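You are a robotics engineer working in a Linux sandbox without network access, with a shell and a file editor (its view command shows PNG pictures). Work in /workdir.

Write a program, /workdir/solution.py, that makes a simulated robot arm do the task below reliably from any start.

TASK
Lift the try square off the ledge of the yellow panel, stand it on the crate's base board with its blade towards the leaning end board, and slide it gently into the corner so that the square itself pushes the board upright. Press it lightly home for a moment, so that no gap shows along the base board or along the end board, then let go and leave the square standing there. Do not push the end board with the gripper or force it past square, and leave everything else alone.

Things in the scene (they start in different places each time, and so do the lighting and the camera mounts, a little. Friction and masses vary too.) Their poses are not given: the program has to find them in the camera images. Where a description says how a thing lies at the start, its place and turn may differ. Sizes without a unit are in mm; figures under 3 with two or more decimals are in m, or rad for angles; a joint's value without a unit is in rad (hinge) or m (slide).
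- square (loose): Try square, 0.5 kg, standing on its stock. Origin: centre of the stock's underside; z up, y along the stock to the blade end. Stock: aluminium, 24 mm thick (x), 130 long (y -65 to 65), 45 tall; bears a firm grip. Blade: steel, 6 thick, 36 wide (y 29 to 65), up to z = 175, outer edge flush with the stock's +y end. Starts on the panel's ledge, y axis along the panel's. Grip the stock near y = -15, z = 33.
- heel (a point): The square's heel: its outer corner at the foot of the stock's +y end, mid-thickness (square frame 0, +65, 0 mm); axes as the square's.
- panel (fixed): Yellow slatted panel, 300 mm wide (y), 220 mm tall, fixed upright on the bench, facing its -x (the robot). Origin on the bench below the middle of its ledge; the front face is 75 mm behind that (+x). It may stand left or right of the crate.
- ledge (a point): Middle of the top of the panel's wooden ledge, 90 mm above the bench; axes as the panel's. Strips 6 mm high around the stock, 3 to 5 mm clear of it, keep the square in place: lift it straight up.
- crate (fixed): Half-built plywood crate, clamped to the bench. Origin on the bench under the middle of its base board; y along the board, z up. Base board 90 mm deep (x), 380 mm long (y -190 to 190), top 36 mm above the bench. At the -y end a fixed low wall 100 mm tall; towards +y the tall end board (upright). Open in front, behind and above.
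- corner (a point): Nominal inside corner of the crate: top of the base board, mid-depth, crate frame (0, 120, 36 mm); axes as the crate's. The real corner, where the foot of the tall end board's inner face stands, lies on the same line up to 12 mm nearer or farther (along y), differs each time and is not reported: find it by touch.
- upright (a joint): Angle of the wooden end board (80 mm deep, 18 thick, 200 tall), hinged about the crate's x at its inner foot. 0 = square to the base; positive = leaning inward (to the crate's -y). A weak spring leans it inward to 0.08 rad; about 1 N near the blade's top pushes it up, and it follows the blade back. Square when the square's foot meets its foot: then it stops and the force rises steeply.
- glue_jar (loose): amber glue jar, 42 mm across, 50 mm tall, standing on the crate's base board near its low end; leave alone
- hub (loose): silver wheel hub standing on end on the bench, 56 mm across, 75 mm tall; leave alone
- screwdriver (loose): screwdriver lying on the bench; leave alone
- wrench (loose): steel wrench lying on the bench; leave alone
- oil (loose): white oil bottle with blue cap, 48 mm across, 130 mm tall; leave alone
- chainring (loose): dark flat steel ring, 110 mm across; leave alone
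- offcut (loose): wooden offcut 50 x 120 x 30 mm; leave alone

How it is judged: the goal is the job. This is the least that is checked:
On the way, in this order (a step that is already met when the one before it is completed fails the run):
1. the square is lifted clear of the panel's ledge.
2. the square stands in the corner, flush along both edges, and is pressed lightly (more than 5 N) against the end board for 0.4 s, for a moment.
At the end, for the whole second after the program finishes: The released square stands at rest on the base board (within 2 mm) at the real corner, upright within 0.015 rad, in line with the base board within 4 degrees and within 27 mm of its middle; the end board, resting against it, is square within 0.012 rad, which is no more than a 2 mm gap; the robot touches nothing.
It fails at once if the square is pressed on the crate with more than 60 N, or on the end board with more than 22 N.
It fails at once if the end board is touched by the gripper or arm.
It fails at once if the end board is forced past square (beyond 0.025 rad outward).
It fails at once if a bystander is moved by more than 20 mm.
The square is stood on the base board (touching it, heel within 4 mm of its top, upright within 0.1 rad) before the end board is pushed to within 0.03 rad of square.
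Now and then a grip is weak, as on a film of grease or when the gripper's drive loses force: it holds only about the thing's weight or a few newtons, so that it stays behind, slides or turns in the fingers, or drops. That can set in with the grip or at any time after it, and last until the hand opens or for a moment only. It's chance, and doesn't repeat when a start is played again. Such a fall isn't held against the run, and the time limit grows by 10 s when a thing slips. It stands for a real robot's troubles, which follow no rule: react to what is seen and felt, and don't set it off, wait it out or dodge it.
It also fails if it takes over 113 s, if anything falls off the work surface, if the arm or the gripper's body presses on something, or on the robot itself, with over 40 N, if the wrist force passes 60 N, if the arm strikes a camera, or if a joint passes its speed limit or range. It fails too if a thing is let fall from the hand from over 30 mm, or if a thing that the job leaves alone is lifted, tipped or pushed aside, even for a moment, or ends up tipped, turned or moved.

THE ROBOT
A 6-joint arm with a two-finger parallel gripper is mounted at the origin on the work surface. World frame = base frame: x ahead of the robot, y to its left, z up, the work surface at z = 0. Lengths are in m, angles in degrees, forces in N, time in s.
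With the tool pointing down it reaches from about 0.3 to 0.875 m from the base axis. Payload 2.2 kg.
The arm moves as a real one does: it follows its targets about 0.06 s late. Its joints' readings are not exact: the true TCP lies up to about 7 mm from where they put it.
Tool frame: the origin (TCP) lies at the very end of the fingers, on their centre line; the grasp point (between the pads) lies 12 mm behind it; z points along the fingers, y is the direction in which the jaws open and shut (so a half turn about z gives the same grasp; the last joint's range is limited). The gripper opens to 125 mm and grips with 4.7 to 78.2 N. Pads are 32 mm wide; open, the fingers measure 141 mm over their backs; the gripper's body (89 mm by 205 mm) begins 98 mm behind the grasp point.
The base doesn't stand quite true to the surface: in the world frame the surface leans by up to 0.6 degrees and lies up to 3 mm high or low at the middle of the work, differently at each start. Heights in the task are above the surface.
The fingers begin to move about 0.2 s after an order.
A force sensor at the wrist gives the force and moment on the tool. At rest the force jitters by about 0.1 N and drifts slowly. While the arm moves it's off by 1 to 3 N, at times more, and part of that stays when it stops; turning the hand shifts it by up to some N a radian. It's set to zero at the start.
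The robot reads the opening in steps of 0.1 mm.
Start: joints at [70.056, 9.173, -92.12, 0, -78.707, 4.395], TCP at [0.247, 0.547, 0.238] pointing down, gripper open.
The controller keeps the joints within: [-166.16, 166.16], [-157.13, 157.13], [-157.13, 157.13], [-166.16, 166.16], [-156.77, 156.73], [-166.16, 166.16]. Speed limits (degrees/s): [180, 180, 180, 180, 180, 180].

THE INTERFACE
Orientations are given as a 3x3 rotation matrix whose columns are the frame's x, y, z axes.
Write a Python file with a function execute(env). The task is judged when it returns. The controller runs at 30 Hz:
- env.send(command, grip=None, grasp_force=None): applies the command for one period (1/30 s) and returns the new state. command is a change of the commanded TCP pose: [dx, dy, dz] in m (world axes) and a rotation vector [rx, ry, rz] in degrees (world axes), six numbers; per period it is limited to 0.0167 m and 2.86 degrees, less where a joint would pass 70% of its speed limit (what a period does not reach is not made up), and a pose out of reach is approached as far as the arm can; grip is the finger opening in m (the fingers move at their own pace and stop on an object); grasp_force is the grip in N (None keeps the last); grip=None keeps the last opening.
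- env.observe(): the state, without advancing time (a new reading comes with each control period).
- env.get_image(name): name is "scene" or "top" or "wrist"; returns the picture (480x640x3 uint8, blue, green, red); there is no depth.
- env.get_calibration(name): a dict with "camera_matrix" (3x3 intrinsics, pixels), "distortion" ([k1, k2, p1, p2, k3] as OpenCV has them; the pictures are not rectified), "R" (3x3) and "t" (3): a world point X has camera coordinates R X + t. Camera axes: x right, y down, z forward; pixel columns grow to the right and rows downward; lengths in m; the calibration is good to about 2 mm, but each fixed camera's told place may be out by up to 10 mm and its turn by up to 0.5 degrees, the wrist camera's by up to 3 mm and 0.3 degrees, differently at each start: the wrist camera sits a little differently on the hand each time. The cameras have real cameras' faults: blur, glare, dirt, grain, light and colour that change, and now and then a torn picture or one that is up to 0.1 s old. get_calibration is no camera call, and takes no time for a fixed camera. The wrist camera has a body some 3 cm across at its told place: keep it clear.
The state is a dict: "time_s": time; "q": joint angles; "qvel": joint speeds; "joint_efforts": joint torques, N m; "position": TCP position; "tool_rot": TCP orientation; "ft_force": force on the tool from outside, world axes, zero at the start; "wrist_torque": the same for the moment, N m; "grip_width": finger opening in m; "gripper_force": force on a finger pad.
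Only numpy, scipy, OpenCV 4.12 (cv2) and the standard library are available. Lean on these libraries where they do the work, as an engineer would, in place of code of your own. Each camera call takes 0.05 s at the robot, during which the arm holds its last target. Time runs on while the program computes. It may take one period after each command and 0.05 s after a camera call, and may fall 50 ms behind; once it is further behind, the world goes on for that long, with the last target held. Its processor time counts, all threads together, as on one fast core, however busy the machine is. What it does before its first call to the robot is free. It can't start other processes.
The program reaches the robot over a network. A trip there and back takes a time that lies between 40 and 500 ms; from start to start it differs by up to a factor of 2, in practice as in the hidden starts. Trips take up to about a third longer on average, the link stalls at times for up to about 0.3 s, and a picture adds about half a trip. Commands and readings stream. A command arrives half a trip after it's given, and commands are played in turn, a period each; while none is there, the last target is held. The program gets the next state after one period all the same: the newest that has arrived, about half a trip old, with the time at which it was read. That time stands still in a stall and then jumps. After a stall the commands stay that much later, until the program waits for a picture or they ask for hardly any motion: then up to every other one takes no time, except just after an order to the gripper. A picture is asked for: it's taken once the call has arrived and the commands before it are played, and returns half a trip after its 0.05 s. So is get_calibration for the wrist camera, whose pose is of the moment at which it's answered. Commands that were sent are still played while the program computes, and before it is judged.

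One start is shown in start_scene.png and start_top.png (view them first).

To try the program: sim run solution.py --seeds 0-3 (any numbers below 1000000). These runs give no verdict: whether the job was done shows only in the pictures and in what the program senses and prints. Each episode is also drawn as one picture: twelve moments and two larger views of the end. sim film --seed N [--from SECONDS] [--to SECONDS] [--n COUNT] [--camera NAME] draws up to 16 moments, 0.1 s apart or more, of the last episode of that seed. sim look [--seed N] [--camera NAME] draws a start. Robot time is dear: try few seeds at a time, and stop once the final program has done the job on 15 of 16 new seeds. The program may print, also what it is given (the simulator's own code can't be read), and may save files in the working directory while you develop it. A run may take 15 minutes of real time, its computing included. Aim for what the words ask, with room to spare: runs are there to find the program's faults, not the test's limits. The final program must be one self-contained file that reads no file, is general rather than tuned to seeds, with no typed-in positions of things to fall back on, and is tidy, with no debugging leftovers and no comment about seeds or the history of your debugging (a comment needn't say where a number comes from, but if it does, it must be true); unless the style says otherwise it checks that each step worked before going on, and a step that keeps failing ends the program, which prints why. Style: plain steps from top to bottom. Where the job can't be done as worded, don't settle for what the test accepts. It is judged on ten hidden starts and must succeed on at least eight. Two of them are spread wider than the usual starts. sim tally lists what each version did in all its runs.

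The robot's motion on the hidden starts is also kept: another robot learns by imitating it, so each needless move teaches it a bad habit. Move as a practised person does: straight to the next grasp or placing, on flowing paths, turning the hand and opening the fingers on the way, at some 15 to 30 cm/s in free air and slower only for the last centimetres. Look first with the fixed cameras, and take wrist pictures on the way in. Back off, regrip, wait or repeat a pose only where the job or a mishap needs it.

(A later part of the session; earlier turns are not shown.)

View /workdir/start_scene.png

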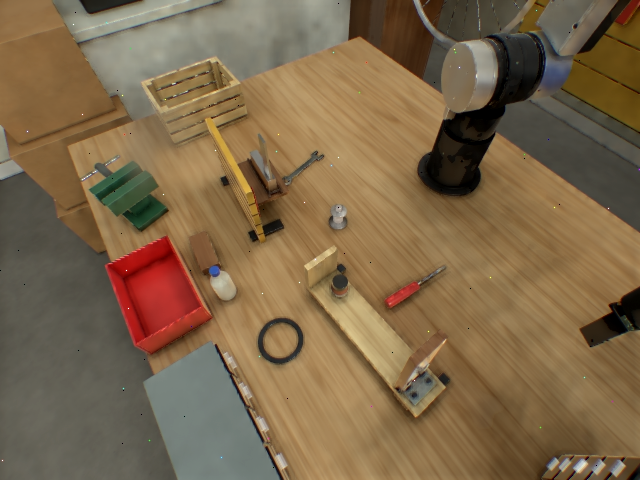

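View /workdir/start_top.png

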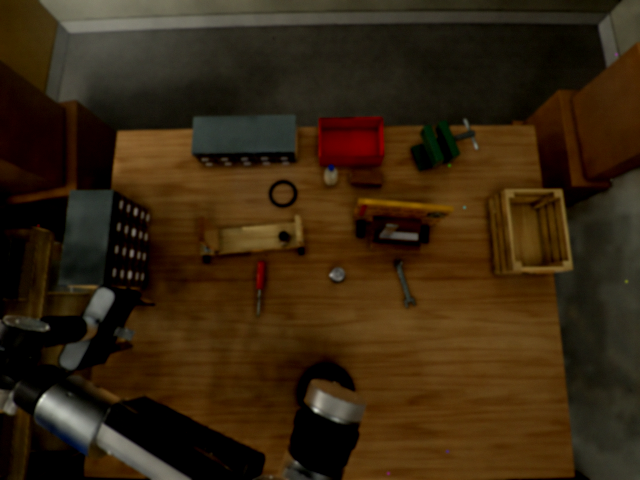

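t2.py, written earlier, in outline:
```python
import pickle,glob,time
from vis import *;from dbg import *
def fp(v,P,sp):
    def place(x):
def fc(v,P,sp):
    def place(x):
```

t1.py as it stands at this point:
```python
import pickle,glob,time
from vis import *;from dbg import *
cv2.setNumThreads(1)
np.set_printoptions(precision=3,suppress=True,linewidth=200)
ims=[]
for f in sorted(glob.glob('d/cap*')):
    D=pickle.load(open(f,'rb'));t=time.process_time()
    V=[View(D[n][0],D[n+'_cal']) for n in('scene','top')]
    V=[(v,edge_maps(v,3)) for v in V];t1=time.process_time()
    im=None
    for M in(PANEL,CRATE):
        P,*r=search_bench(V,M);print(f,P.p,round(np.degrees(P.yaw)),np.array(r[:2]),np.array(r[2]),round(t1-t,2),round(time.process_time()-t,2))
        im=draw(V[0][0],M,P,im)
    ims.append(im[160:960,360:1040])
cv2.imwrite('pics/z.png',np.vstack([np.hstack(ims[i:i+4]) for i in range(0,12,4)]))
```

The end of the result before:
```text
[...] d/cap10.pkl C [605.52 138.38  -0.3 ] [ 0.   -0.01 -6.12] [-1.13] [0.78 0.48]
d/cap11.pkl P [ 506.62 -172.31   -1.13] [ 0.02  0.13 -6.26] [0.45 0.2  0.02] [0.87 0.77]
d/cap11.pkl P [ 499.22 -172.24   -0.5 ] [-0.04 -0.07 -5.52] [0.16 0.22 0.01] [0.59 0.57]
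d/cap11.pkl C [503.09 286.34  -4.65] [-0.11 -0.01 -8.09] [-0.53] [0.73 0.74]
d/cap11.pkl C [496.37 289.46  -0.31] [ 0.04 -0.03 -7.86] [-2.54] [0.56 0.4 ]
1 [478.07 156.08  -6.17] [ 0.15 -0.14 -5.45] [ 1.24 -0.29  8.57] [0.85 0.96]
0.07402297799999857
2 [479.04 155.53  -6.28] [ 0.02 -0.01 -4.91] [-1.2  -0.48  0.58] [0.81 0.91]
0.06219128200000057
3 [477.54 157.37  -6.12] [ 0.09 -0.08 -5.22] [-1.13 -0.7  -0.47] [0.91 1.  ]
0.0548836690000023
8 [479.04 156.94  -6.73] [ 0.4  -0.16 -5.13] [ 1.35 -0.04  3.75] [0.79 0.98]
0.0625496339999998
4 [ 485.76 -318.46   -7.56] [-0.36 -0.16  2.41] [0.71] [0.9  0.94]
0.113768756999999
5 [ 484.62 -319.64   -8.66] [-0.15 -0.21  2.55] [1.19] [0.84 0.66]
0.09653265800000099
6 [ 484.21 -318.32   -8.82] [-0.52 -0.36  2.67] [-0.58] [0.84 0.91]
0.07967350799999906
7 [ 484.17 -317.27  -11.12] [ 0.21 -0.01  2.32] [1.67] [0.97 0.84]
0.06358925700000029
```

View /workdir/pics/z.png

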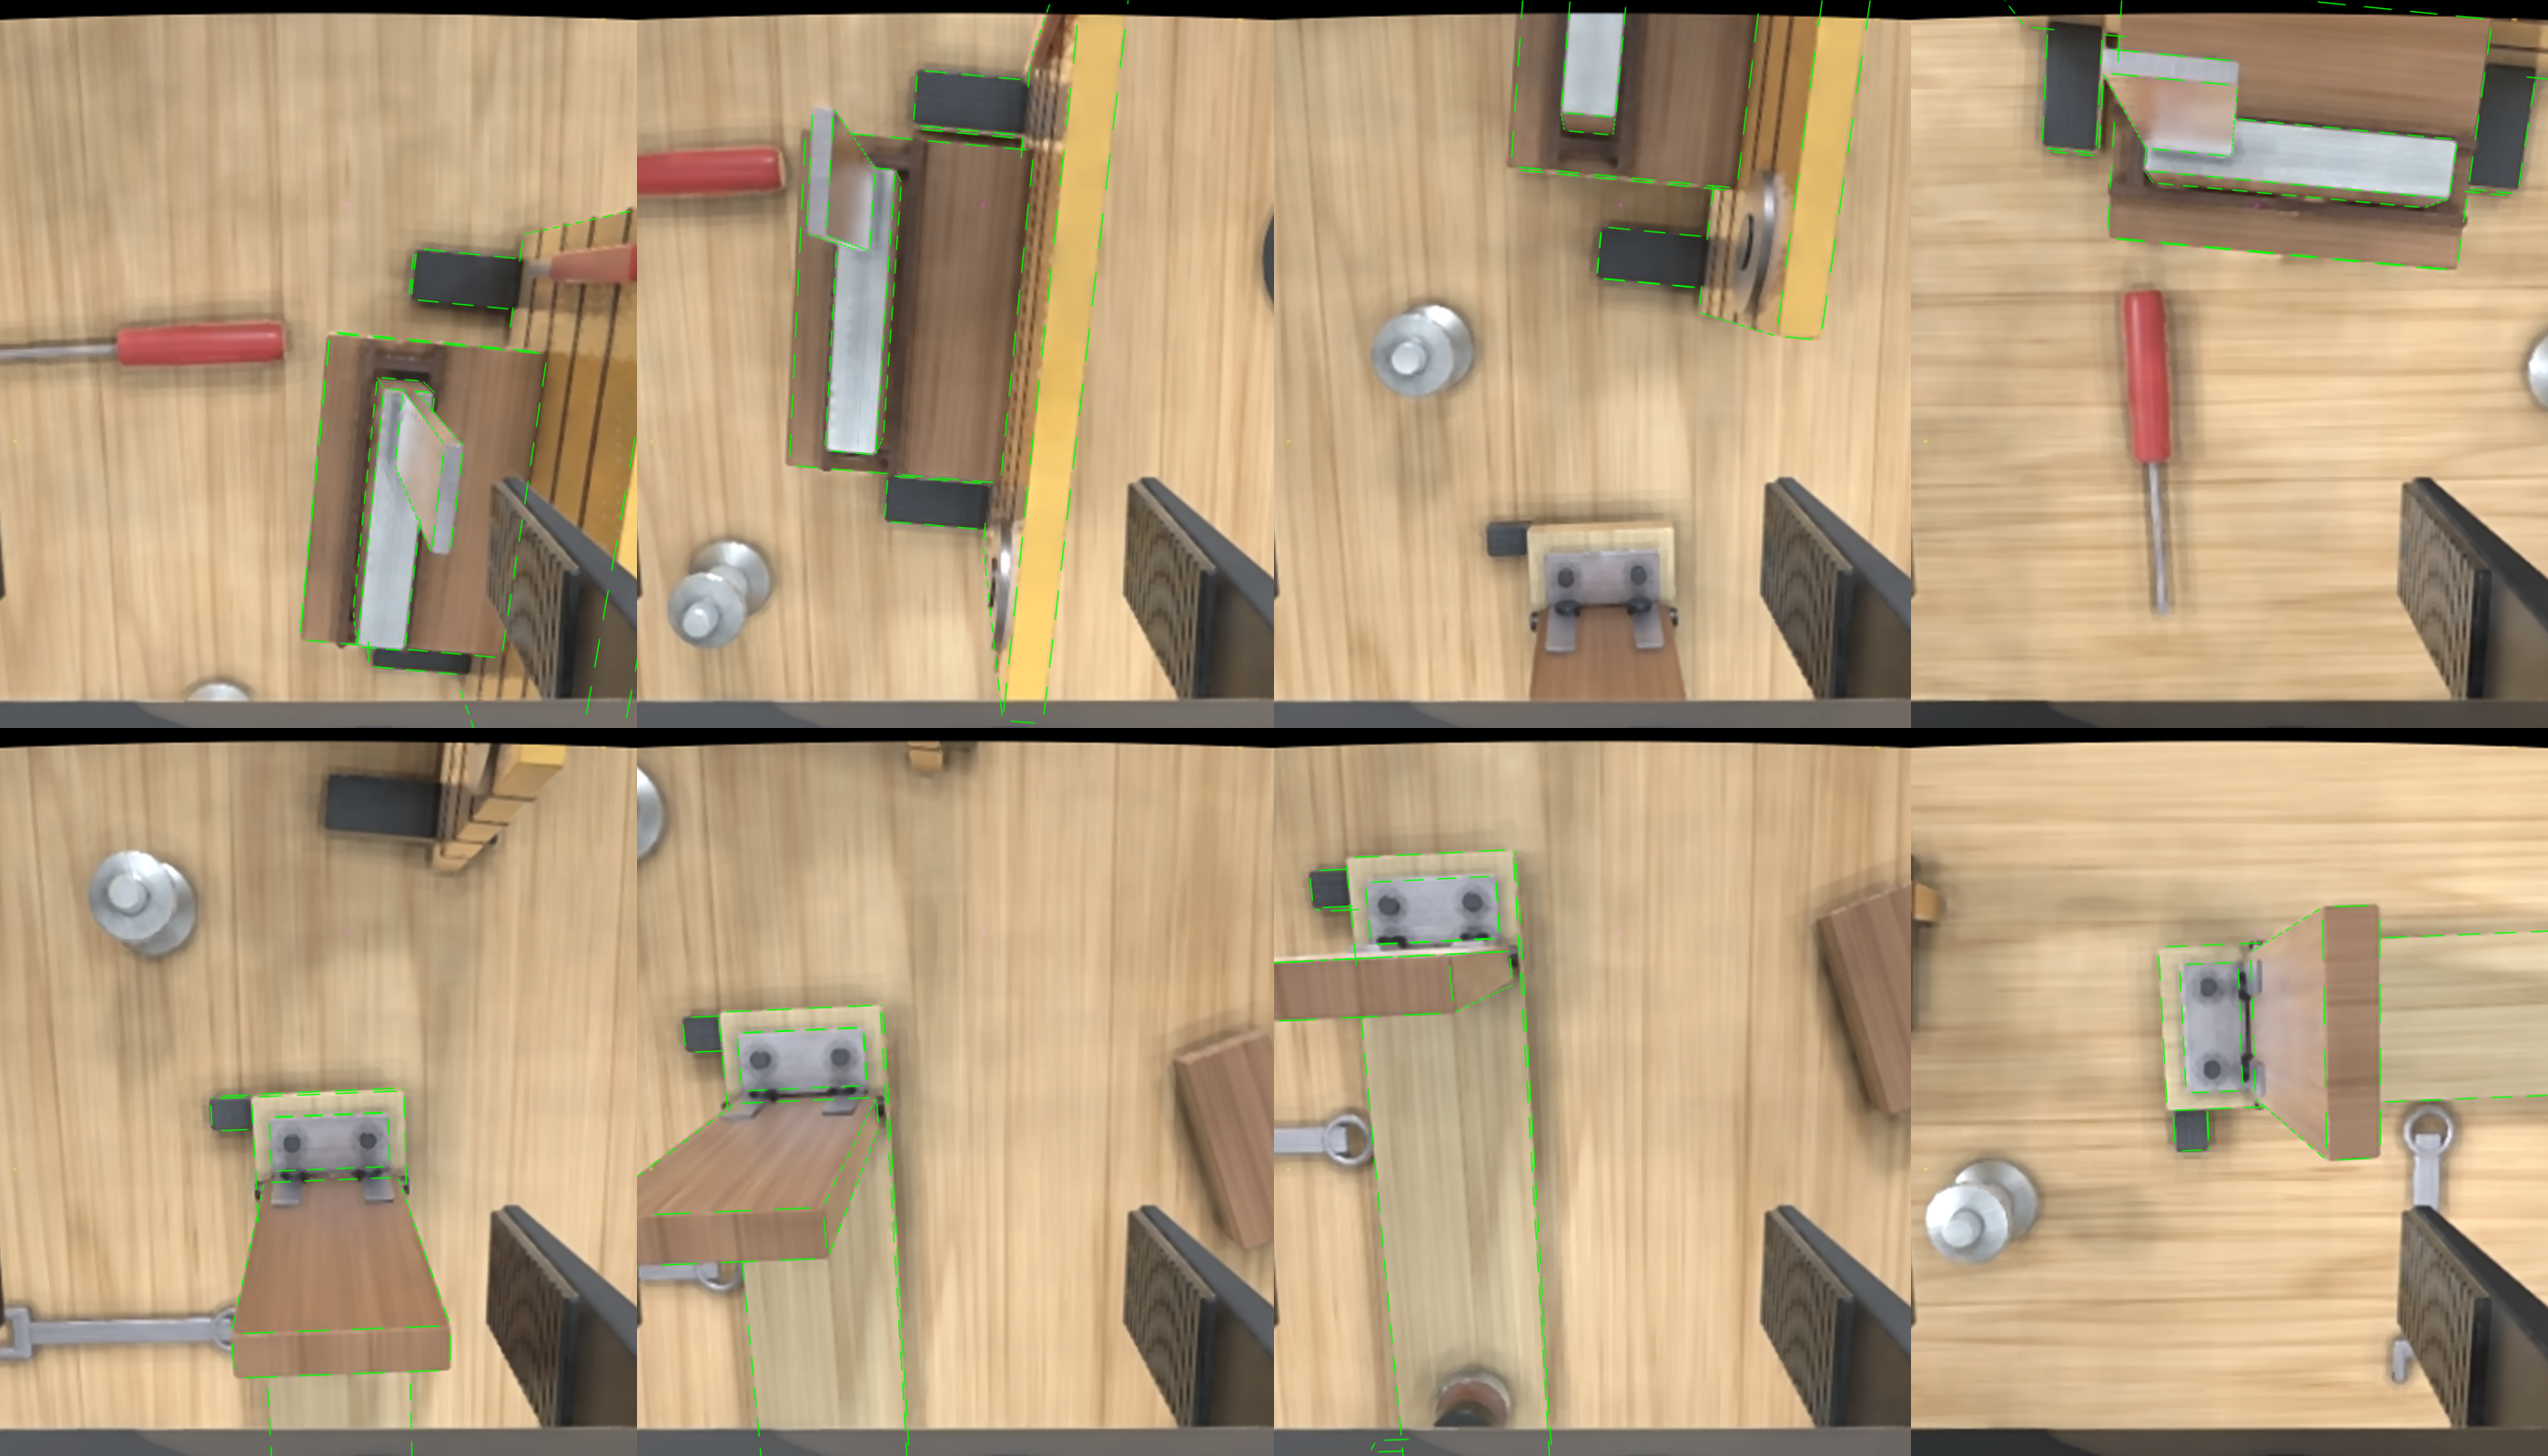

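```bash
cd /workdir; cat > exp1.py <<'E'
B=Model(BASE_BOXES,hidden_by=END_BOXES+[JAR_BOX]);E=Model(END_BOXES,hidden_by=BASE_BOXES)
PP=Model(PANEL_BOXES,hidden_by=square_boxes(90));SS=Model(square_boxes(90),.012,hidden_by=PANEL_BOXES)
def fp(v,P,sp):
    def place(x):
        Q=P.moved(x);return [(PP,Q),(SS,Pose(Q.at(x[6],x[7]),turn(x[8]*EZ)@Q.R))]
    x,q=fit(v,place,sp);show('P',place(x),x,q);return place(x)
def fc(v,P,sp):
    def place(x):
        Q=P.moved(x);return [(B,Q),(E,Pose(Q.at(0,x[6]),Q.R))]
    x,q=fit(v,place,sp);show('C',place(x),x,q);return place(x)
def show(n,parts,x,q): P=parts[0][1];print(n,P.p*1000,Rotation.from_matrix(P.R).as_rotvec(degrees=True),x[6:]*1000,q)
import pickle
from scipy.interpolate import splprep,splev
HAND=np.array([[0,1,0],[1,0,0],[0,0,-1.]])
def execute(env):
    np.set_printoptions(precision=2,suppress=True,linewidth=200)
    log=[];pics=[];tag=['']
    s=env.observe();cmd=Pose(s['position'],s['tool_rot'])
    def send(p,R,**k):
        s=env.send(np.r_[p-cmd.p,Rotation.from_matrix(R@cmd.R.T).as_rotvec(degrees=True)],**k);cmd.p=np.array(p);cmd.R=R
        log.append((tag[0],cmd.p,cmd.R,s));return s
    def wait(n,**k):
        for _ in range(n): s=send(cmd.p,cmd.R,**k)
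        return s
    def go(p,R,v=.25,**k):
        p0=cmd.p;R0=cmd.R;r=Rotation.from_matrix(R@R0.T).as_rotvec()
        N=int(np.linalg.norm(p-p0)/v*30*1.4)+10
        for u in np.linspace(0,1,N+1)[1:]:
            u=u*u*(3-2*u);send(p0+(p-p0)*u,turn(r*u)@R0,**k)
    def pic(n='wrist'):
        im=env.get_image(n);c=env.get_calibration(n);pics.append((tag[0],n,im,c,env.observe()));return im,c
    V=[View(*pic(n)) for n in('scene','top')];V=[(v,edge_maps(v,3)) for v in V]
    P=fp(V[0][0],search_bench(V,PANEL)[0],[.01,.01,.003,.005,.005,.05,.001,.001,.001])[0][1]
    C=fc(V[0][0],search_bench(V,CRATE)[0],[.01,.01,.003,.005,.005,.05,.008])[1][1]
    tag[0]='view';go(cmd.p+[0.03,-.03,.05],cmd.R,grip=.055);go(P.at(-.005,-.035,.29),P.R@HAND);wait(5)
    blind=np.zeros((480,640),bool);blind[375:]=1;blind[255:,:250]=1;blind[255:,320:]=1
    v=View(*pic(),blind);s=env.observe();cmd.p=s['position'];cmd.R=s['tool_rot']
    parts=fp(v,search_near(v,PANEL,P,.024,3),[.01,.01,.01,.01,.01,.05,.003,.003,.02]);S=Pose(parts[1][1].at(z=.09),parts[1][1].R)
    C.p+=parts[0][1].p-P.p
    tag[0]='down';go(S.at(0,-.02,.026),S.R@HAND,.15);wait(15);pic()
    tag[0]='close';wait(45,grip=0.0,grasp_force=70);pic()
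    tag[0]='lift';go(cmd.p+[0,0,.176],cmd.R,.2);wait(15);pic()
    tag[0]='carry';R=turn((C.yaw-S.yaw)*EZ)@cmd.R;go(C.at(0,-.015,.29),R);wait(15);pic()
    tag[0]='lower';go(C.at(0,-.015,.19),R);wait(10);pic()
    go(C.at(0,-.015,.036+.026+.012),R);wait(25);pic()
    f0=np.mean([l[3]['ft_force'] for l in log[-8:]],0)
    tag[0]='touch'
    for i in range(250):
        s=send(cmd.p-EZ*.003/30,R)
        if s['ft_force'][2]-f0[2]>5:break
    tag[0]='hold';wait(45);pic()
    tag[0]='unload'
    for i in range(100):
        s=send(cmd.p+EZ*.001/30,R)
        if s['ft_force'][2]-f0[2]<4:break
    wait(20)
    tag[0]='slide';go(cmd.p+C.R[:,1]*.042,R,.03);wait(15);pic()
    tag[0]='push'
    for i in range(400):
        s=send(cmd.p+C.R[:,1]*.002/30,R)
        if (s['ft_force']-f0)@C.R[:,1]<-8:break
    tag[0]='hold2';wait(60);pic()
    tag[0]='open';wait(40,grip=.05);pic()
    tag[0]='up';go(cmd.p+[0,0,.1]-C.R[:,1]*.01,R);wait(10);pic();pic('scene')
    pickle.dump((log,pics,P.__dict__,C.__dict__,S.__dict__),open('d/exp1.pkl','wb'))
E
cat vis.py exp1.py > run1.py; sim run run1.py --seeds 3
cat > plot.py <<'E'
import numpy as np,cv2
def plot(series,t,fn,marks=(),W=1800,H=260):
    rows=[]
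    for name,Y in series:
        Y=np.array(Y).reshape(len(t),-1);im=np.full((H,W,3),255,np.uint8);lo,hi=Y.min(),Y.max();hi+=1e-6
        fy=lambda y:(H-10-(y-lo)/(hi-lo)*(H-30));fx=lambda x:60+(x-t[0])/(t[-1]-t[0])*(W-70)
        st=10**np.floor(np.log10((hi-lo)/2));st*=1 if (hi-lo)/st<10 else 2
        for y in np.arange(np.ceil(lo/st)*st,hi,st):
            cv2.line(im,(60,int(fy(y))),(W,int(fy(y))),(225,)*3);cv2.putText(im,'%.3g'%round(y,6),(2,int(fy(y))+4),0,.4,(0,0,0))
        for x in np.arange(np.ceil(t[0]),t[-1]):
            cv2.line(im,(int(fx(x)),0),(int(fx(x)),H),(225,)*3);cv2.putText(im,'%d'%x,(int(fx(x)),H-1),0,.35,(0,0,0))
        for x,m in marks: cv2.line(im,(int(fx(x)),0),(int(fx(x)),H),(150,)*3);cv2.putText(im,m,(int(fx(x)),26),0,.4,(100,0,100))
        for j in range(Y.shape[1]): cv2.polylines(im,[np.int32(np.c_[fx(np.array(t)),fy(Y[:,j])])],False,[(0,0,220),(0,160,0),(220,0,0),(0,0,0)][j%4],1,cv2.LINE_AA)
        cv2.putText(im,name,(70,12),0,.5,(0,0,0));rows.append(im)
    cv2.imwrite(fn,np.vstack(rows))
E
cat > p1.py <<'E'
import pickle;from plot import *
log,pics,P,C,S=pickle.load(open('d/exp1.pkl','rb'))
log=[l for l in log if l[0]!='view']
t=[l[3]['time_s'] for l in log];g=lambda k:np.array([l[3][k] for l in log]);R=C['R']
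marks=[(t[i],log[i][0]) for i in range(1,len(log)) if log[i][0]!=log[i-1][0]]
F=g('ft_force');T=g('wrist_torque');Z=g('tool_rot')[:,:,2]
A=np.array([np.r_[np.cross(z,np.eye(3))[0]] for z in Z])
print([ (L,np.std(np.diff(T-np.cross(Z*L,F),axis=0),0).round(4)) for L in (0,.05,.1,.15,.2,.25)])
plot([('F',F@R),('T',T@R),('err mm',np.clip((np.array([l[1] for l in log])-g('position'))@R*1000,-4,4)),('tilt',np.degrees(Z@R)[:,:2]),('w',np.c_[g('grip_width')*1000,g('gripper_force')])],t,'pics/p.png',marks)
ims=[p[2] for p in pics[2:]];ims+=[ims[0]*0]*(-len(ims)%4)
cv2.imwrite('pics/z.png',np.vstack([np.hstack(ims[i:i+4]) for i in range(0,len(ims),4)]))
E
python3 p1.py
```

View /workdir/pics/z.png

View /workdir/pics/p.png

```text
seed 3: ran (48.94 s, 0.82 s of it while the program computed)
  peaks (forces smoothed over 0.04 s; joint_speed as a share of its limit): {'wrist_N': 11.54, 'joint_speed': 0.21}
  printed:
    P [484.94 154.4   -1.47] [-0.04 -0.12 -5.58] [0.39 0.02 0.02] [0.84 0.87]
    C [ 487.99 -319.14   -2.24] [-0.05 -0.05  1.31] [2.68] [0.53 0.73]
    P [478.95 155.17  -7.96] [ 0.1   0.1  -4.97] [-1.32 -0.41  1.2 ] [0.85 1.  ]
seed 3 drawn, picture: /workdir/pics/film_14_3.png
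1 run
[(0, array([0.1132, 0.058 , 0.0145])), (0.05, array([0.079 , 0.0579, 0.0145])), (0.1, array([0.0508, 0.0647, 0.0145])), (0.15, array([0.0428, 0.0765, 0.0145])), (0.2, array([0.0632, 0.0913, 0.0145])), (0.25, array([0.0952, 0.108 , 0.0146]))]
```

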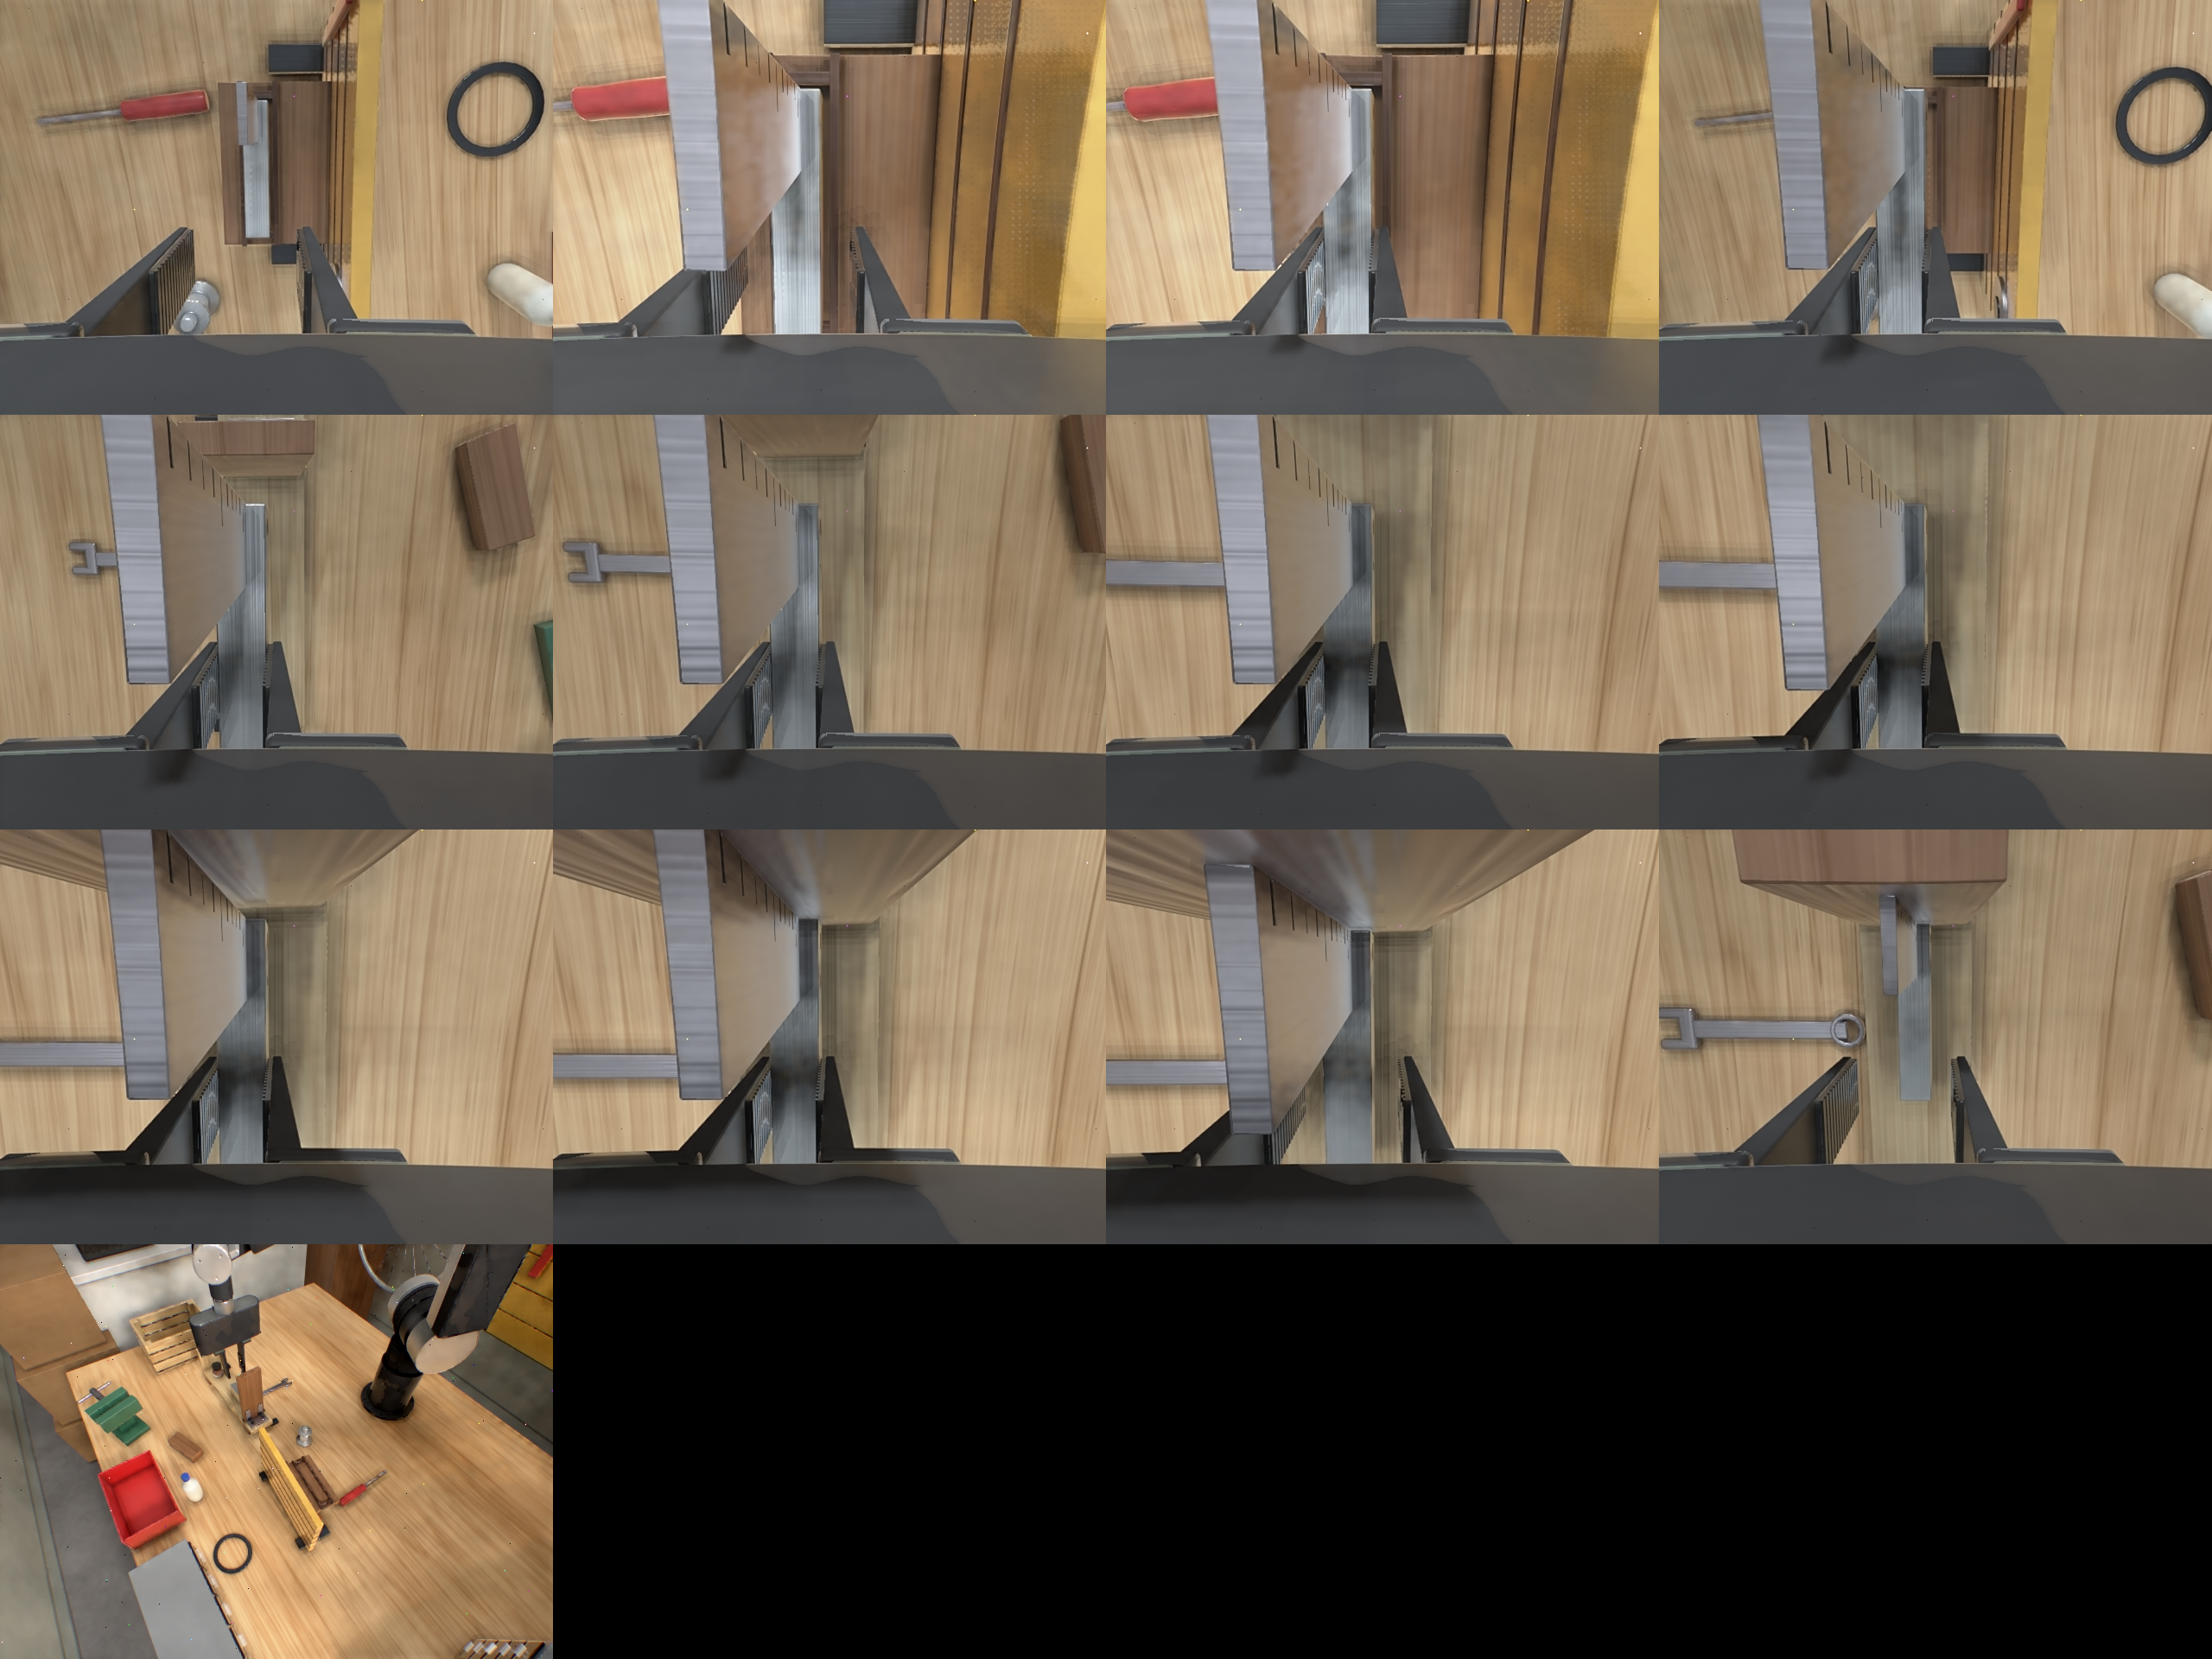

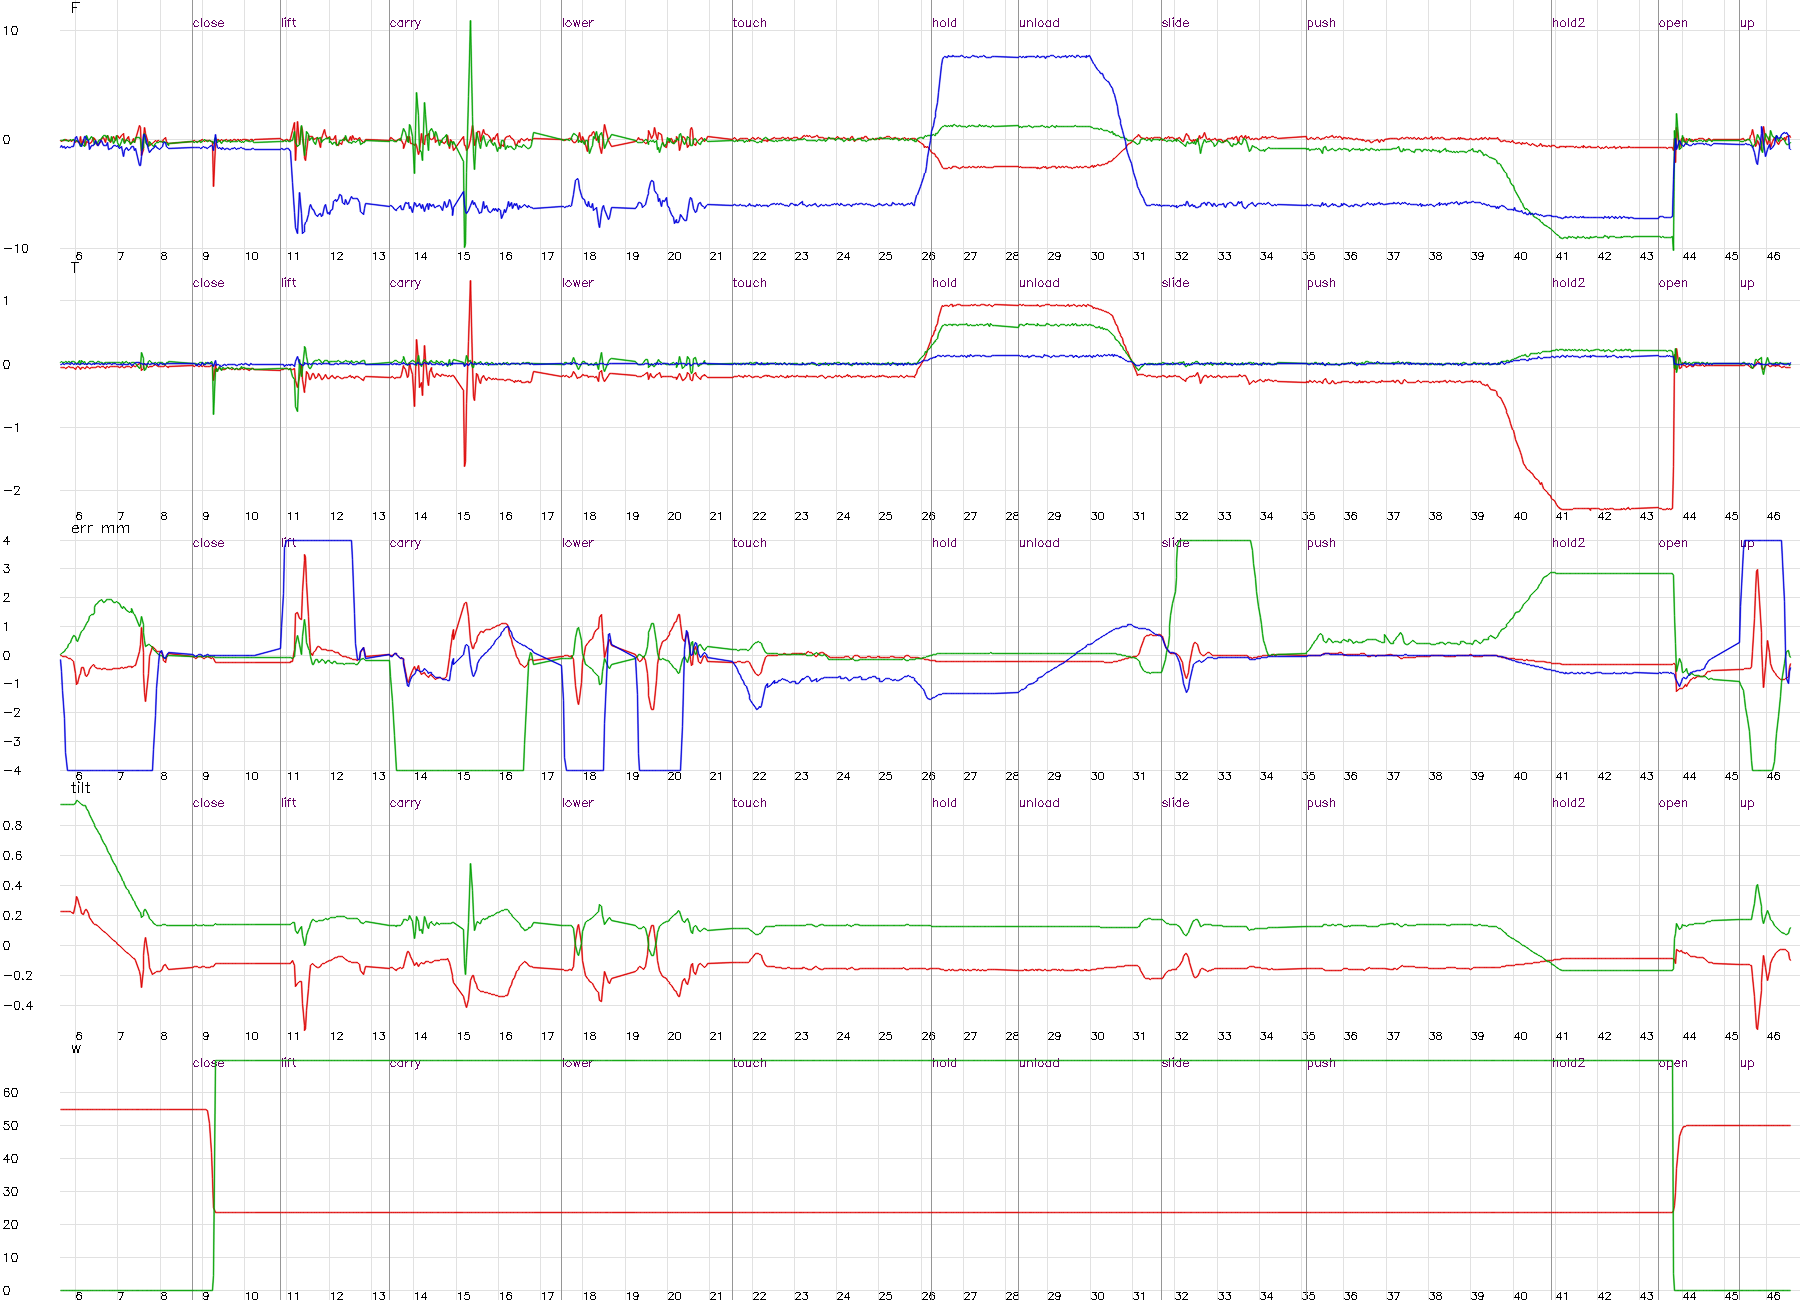

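```bash
cd /workdir; cat > t3.py <<'E'
import pickle
from t2 import *
log,pics,P,C,S=pickle.load(open('d/exp1.pkl','rb'))
C=Pose(**C);S=Pose(**S)
HAND=np.array([[0,1,0],[1,0,0],[0,0,-1.]])
blind=np.zeros((480,640),bool);blind[365:]=1;blind[:16]=1
ims=[]
EB=Model([box((-40,40),(0,18),(0,200))],.015)
for tag,n,im,c,s in pics[3:-1]:
    v=View(im,c,blind);H=Pose(s['position'],s['tool_rot']@HAND)
    G=Pose(H.at(0,.02,-.026-(.1 if tag=='up' else 0)),H.R)
    maps=edge_maps(v,5);o=np.arange(-.012,.0121,.0005)
    best=max(((sc.max(),z,np.unravel_index(sc.argmax(),sc.shape)) for z in G.p[2]+np.arange(-6,7,2)*MM for sc in [score_grid(v,maps,SQUARE,G.p[0]+o,G.p[1]+o,G.R,z)]))
    G=Pose((G.p[0]+o[best[2][0]],G.p[1]+o[best[2][1]],best[1]),G.R)
    x,q=fit(v,lambda x:[(SQUARE,G.moved(x))],[.004]*3+[.03]*3,(6,6,4,3,2,1.5,1.2));Q=G.moved(x)
    rv=lambda R:Rotation.from_matrix(R).as_rotvec(degrees=True)
    print(tag,'inhand',H.R.T@(Q.p-H.p)*1000,rv(H.R.T@Q.R),q,'| in crate',C.R.T@(Q.at(0,.065)-C.p)*1000,rv(C.R.T@Q.R),'hand',rv(C.R.T@H.R))
    ims.append(draw(v,SQUARE,Q)[:800,200:900])
ims+=[ims[0]*0]*(-len(ims)%4)
cv2.imwrite('pics/z.png',np.vstack([np.hstack(ims[i:i+4]) for i in (4,8)]))
E
python3 t3.py
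```

View /workdir/pics/z.png

```text
down inhand [  0.52  19.72 -23.86] [ 0.12 -0.02 -0.49] [0.94] | in crate [ 14.76 534.55  93.58] [ 0.24  0.13 -6.68] hand [ 0.13  0.16 -6.19]
close inhand [ -0.25  19.74 -24.  ] [ 0.15  0.03 -0.54] [0.81] | in crate [ 14.32 534.68  93.51] [ 0.28  0.15 -6.76] hand [ 0.13  0.13 -6.21]
lift inhand [ -1.21  18.98 -24.57] [-0.15  0.14 -1.29] [0.66] | in crate [ 13.89 533.67 268.48] [-0.03  0.32 -7.48] hand [ 0.12  0.17 -6.19]
carry inhand [ -0.86  18.78 -23.61] [-0.48  0.56  0.31] [0.71] | in crate [ -1.25  68.97 265.95] [-0.34  0.71  0.33] hand [0.14 0.16 0.02]
lower inhand [ -0.77  18.23 -23.18] [-0.62  0.48  0.34] [0.72] | in crate [ -1.27  68.41 166.07] [-0.49  0.65  0.37] hand [0.13 0.17 0.03]
lower inhand [ -0.25  21.2  -28.89] [ 2.5  -0.24 -0.43] [0.6] | in crate [ 0.41 71.01 48.22] [ 2.61 -0.13 -0.43] hand [ 0.11  0.11 -0.  ]
hold inhand [ -0.34  21.29 -28.82] [ 2.72 -0.24 -0.37] [0.6] | in crate [ 0.1  71.22 35.7 ] [ 2.84 -0.08 -0.3 ] hand [0.13 0.16 0.07]
slide inhand [  0.02  19.62 -24.01] [0.02 0.09 0.01] [0.91] | in crate [ -0.1  111.67  38.87] [0.14 0.25 0.03] hand [0.12 0.16 0.02]
hold2 inhand [ -0.04  19.3  -24.02] [-0.09  0.11  0.11] [0.87] | in crate [ -0.07 120.    38.9 ] [-0.25  0.2   0.24] hand [-0.16  0.09  0.13]
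open inhand [ -0.32  14.39 -25.  ] [ 0.13 -0.12  0.1 ] [0.87] | in crate [ -0.07 118.93  38.02] [0.3  0.01 0.15] hand [0.17 0.13 0.04]
up inhand [   0.29   25.18 -127.87] [ 0.23 -0.21  0.05] [0.89] | in crate [ -0.11 119.12  35.32] [ 0.36 -0.04  0.07] hand [0.14 0.17 0.02]
```

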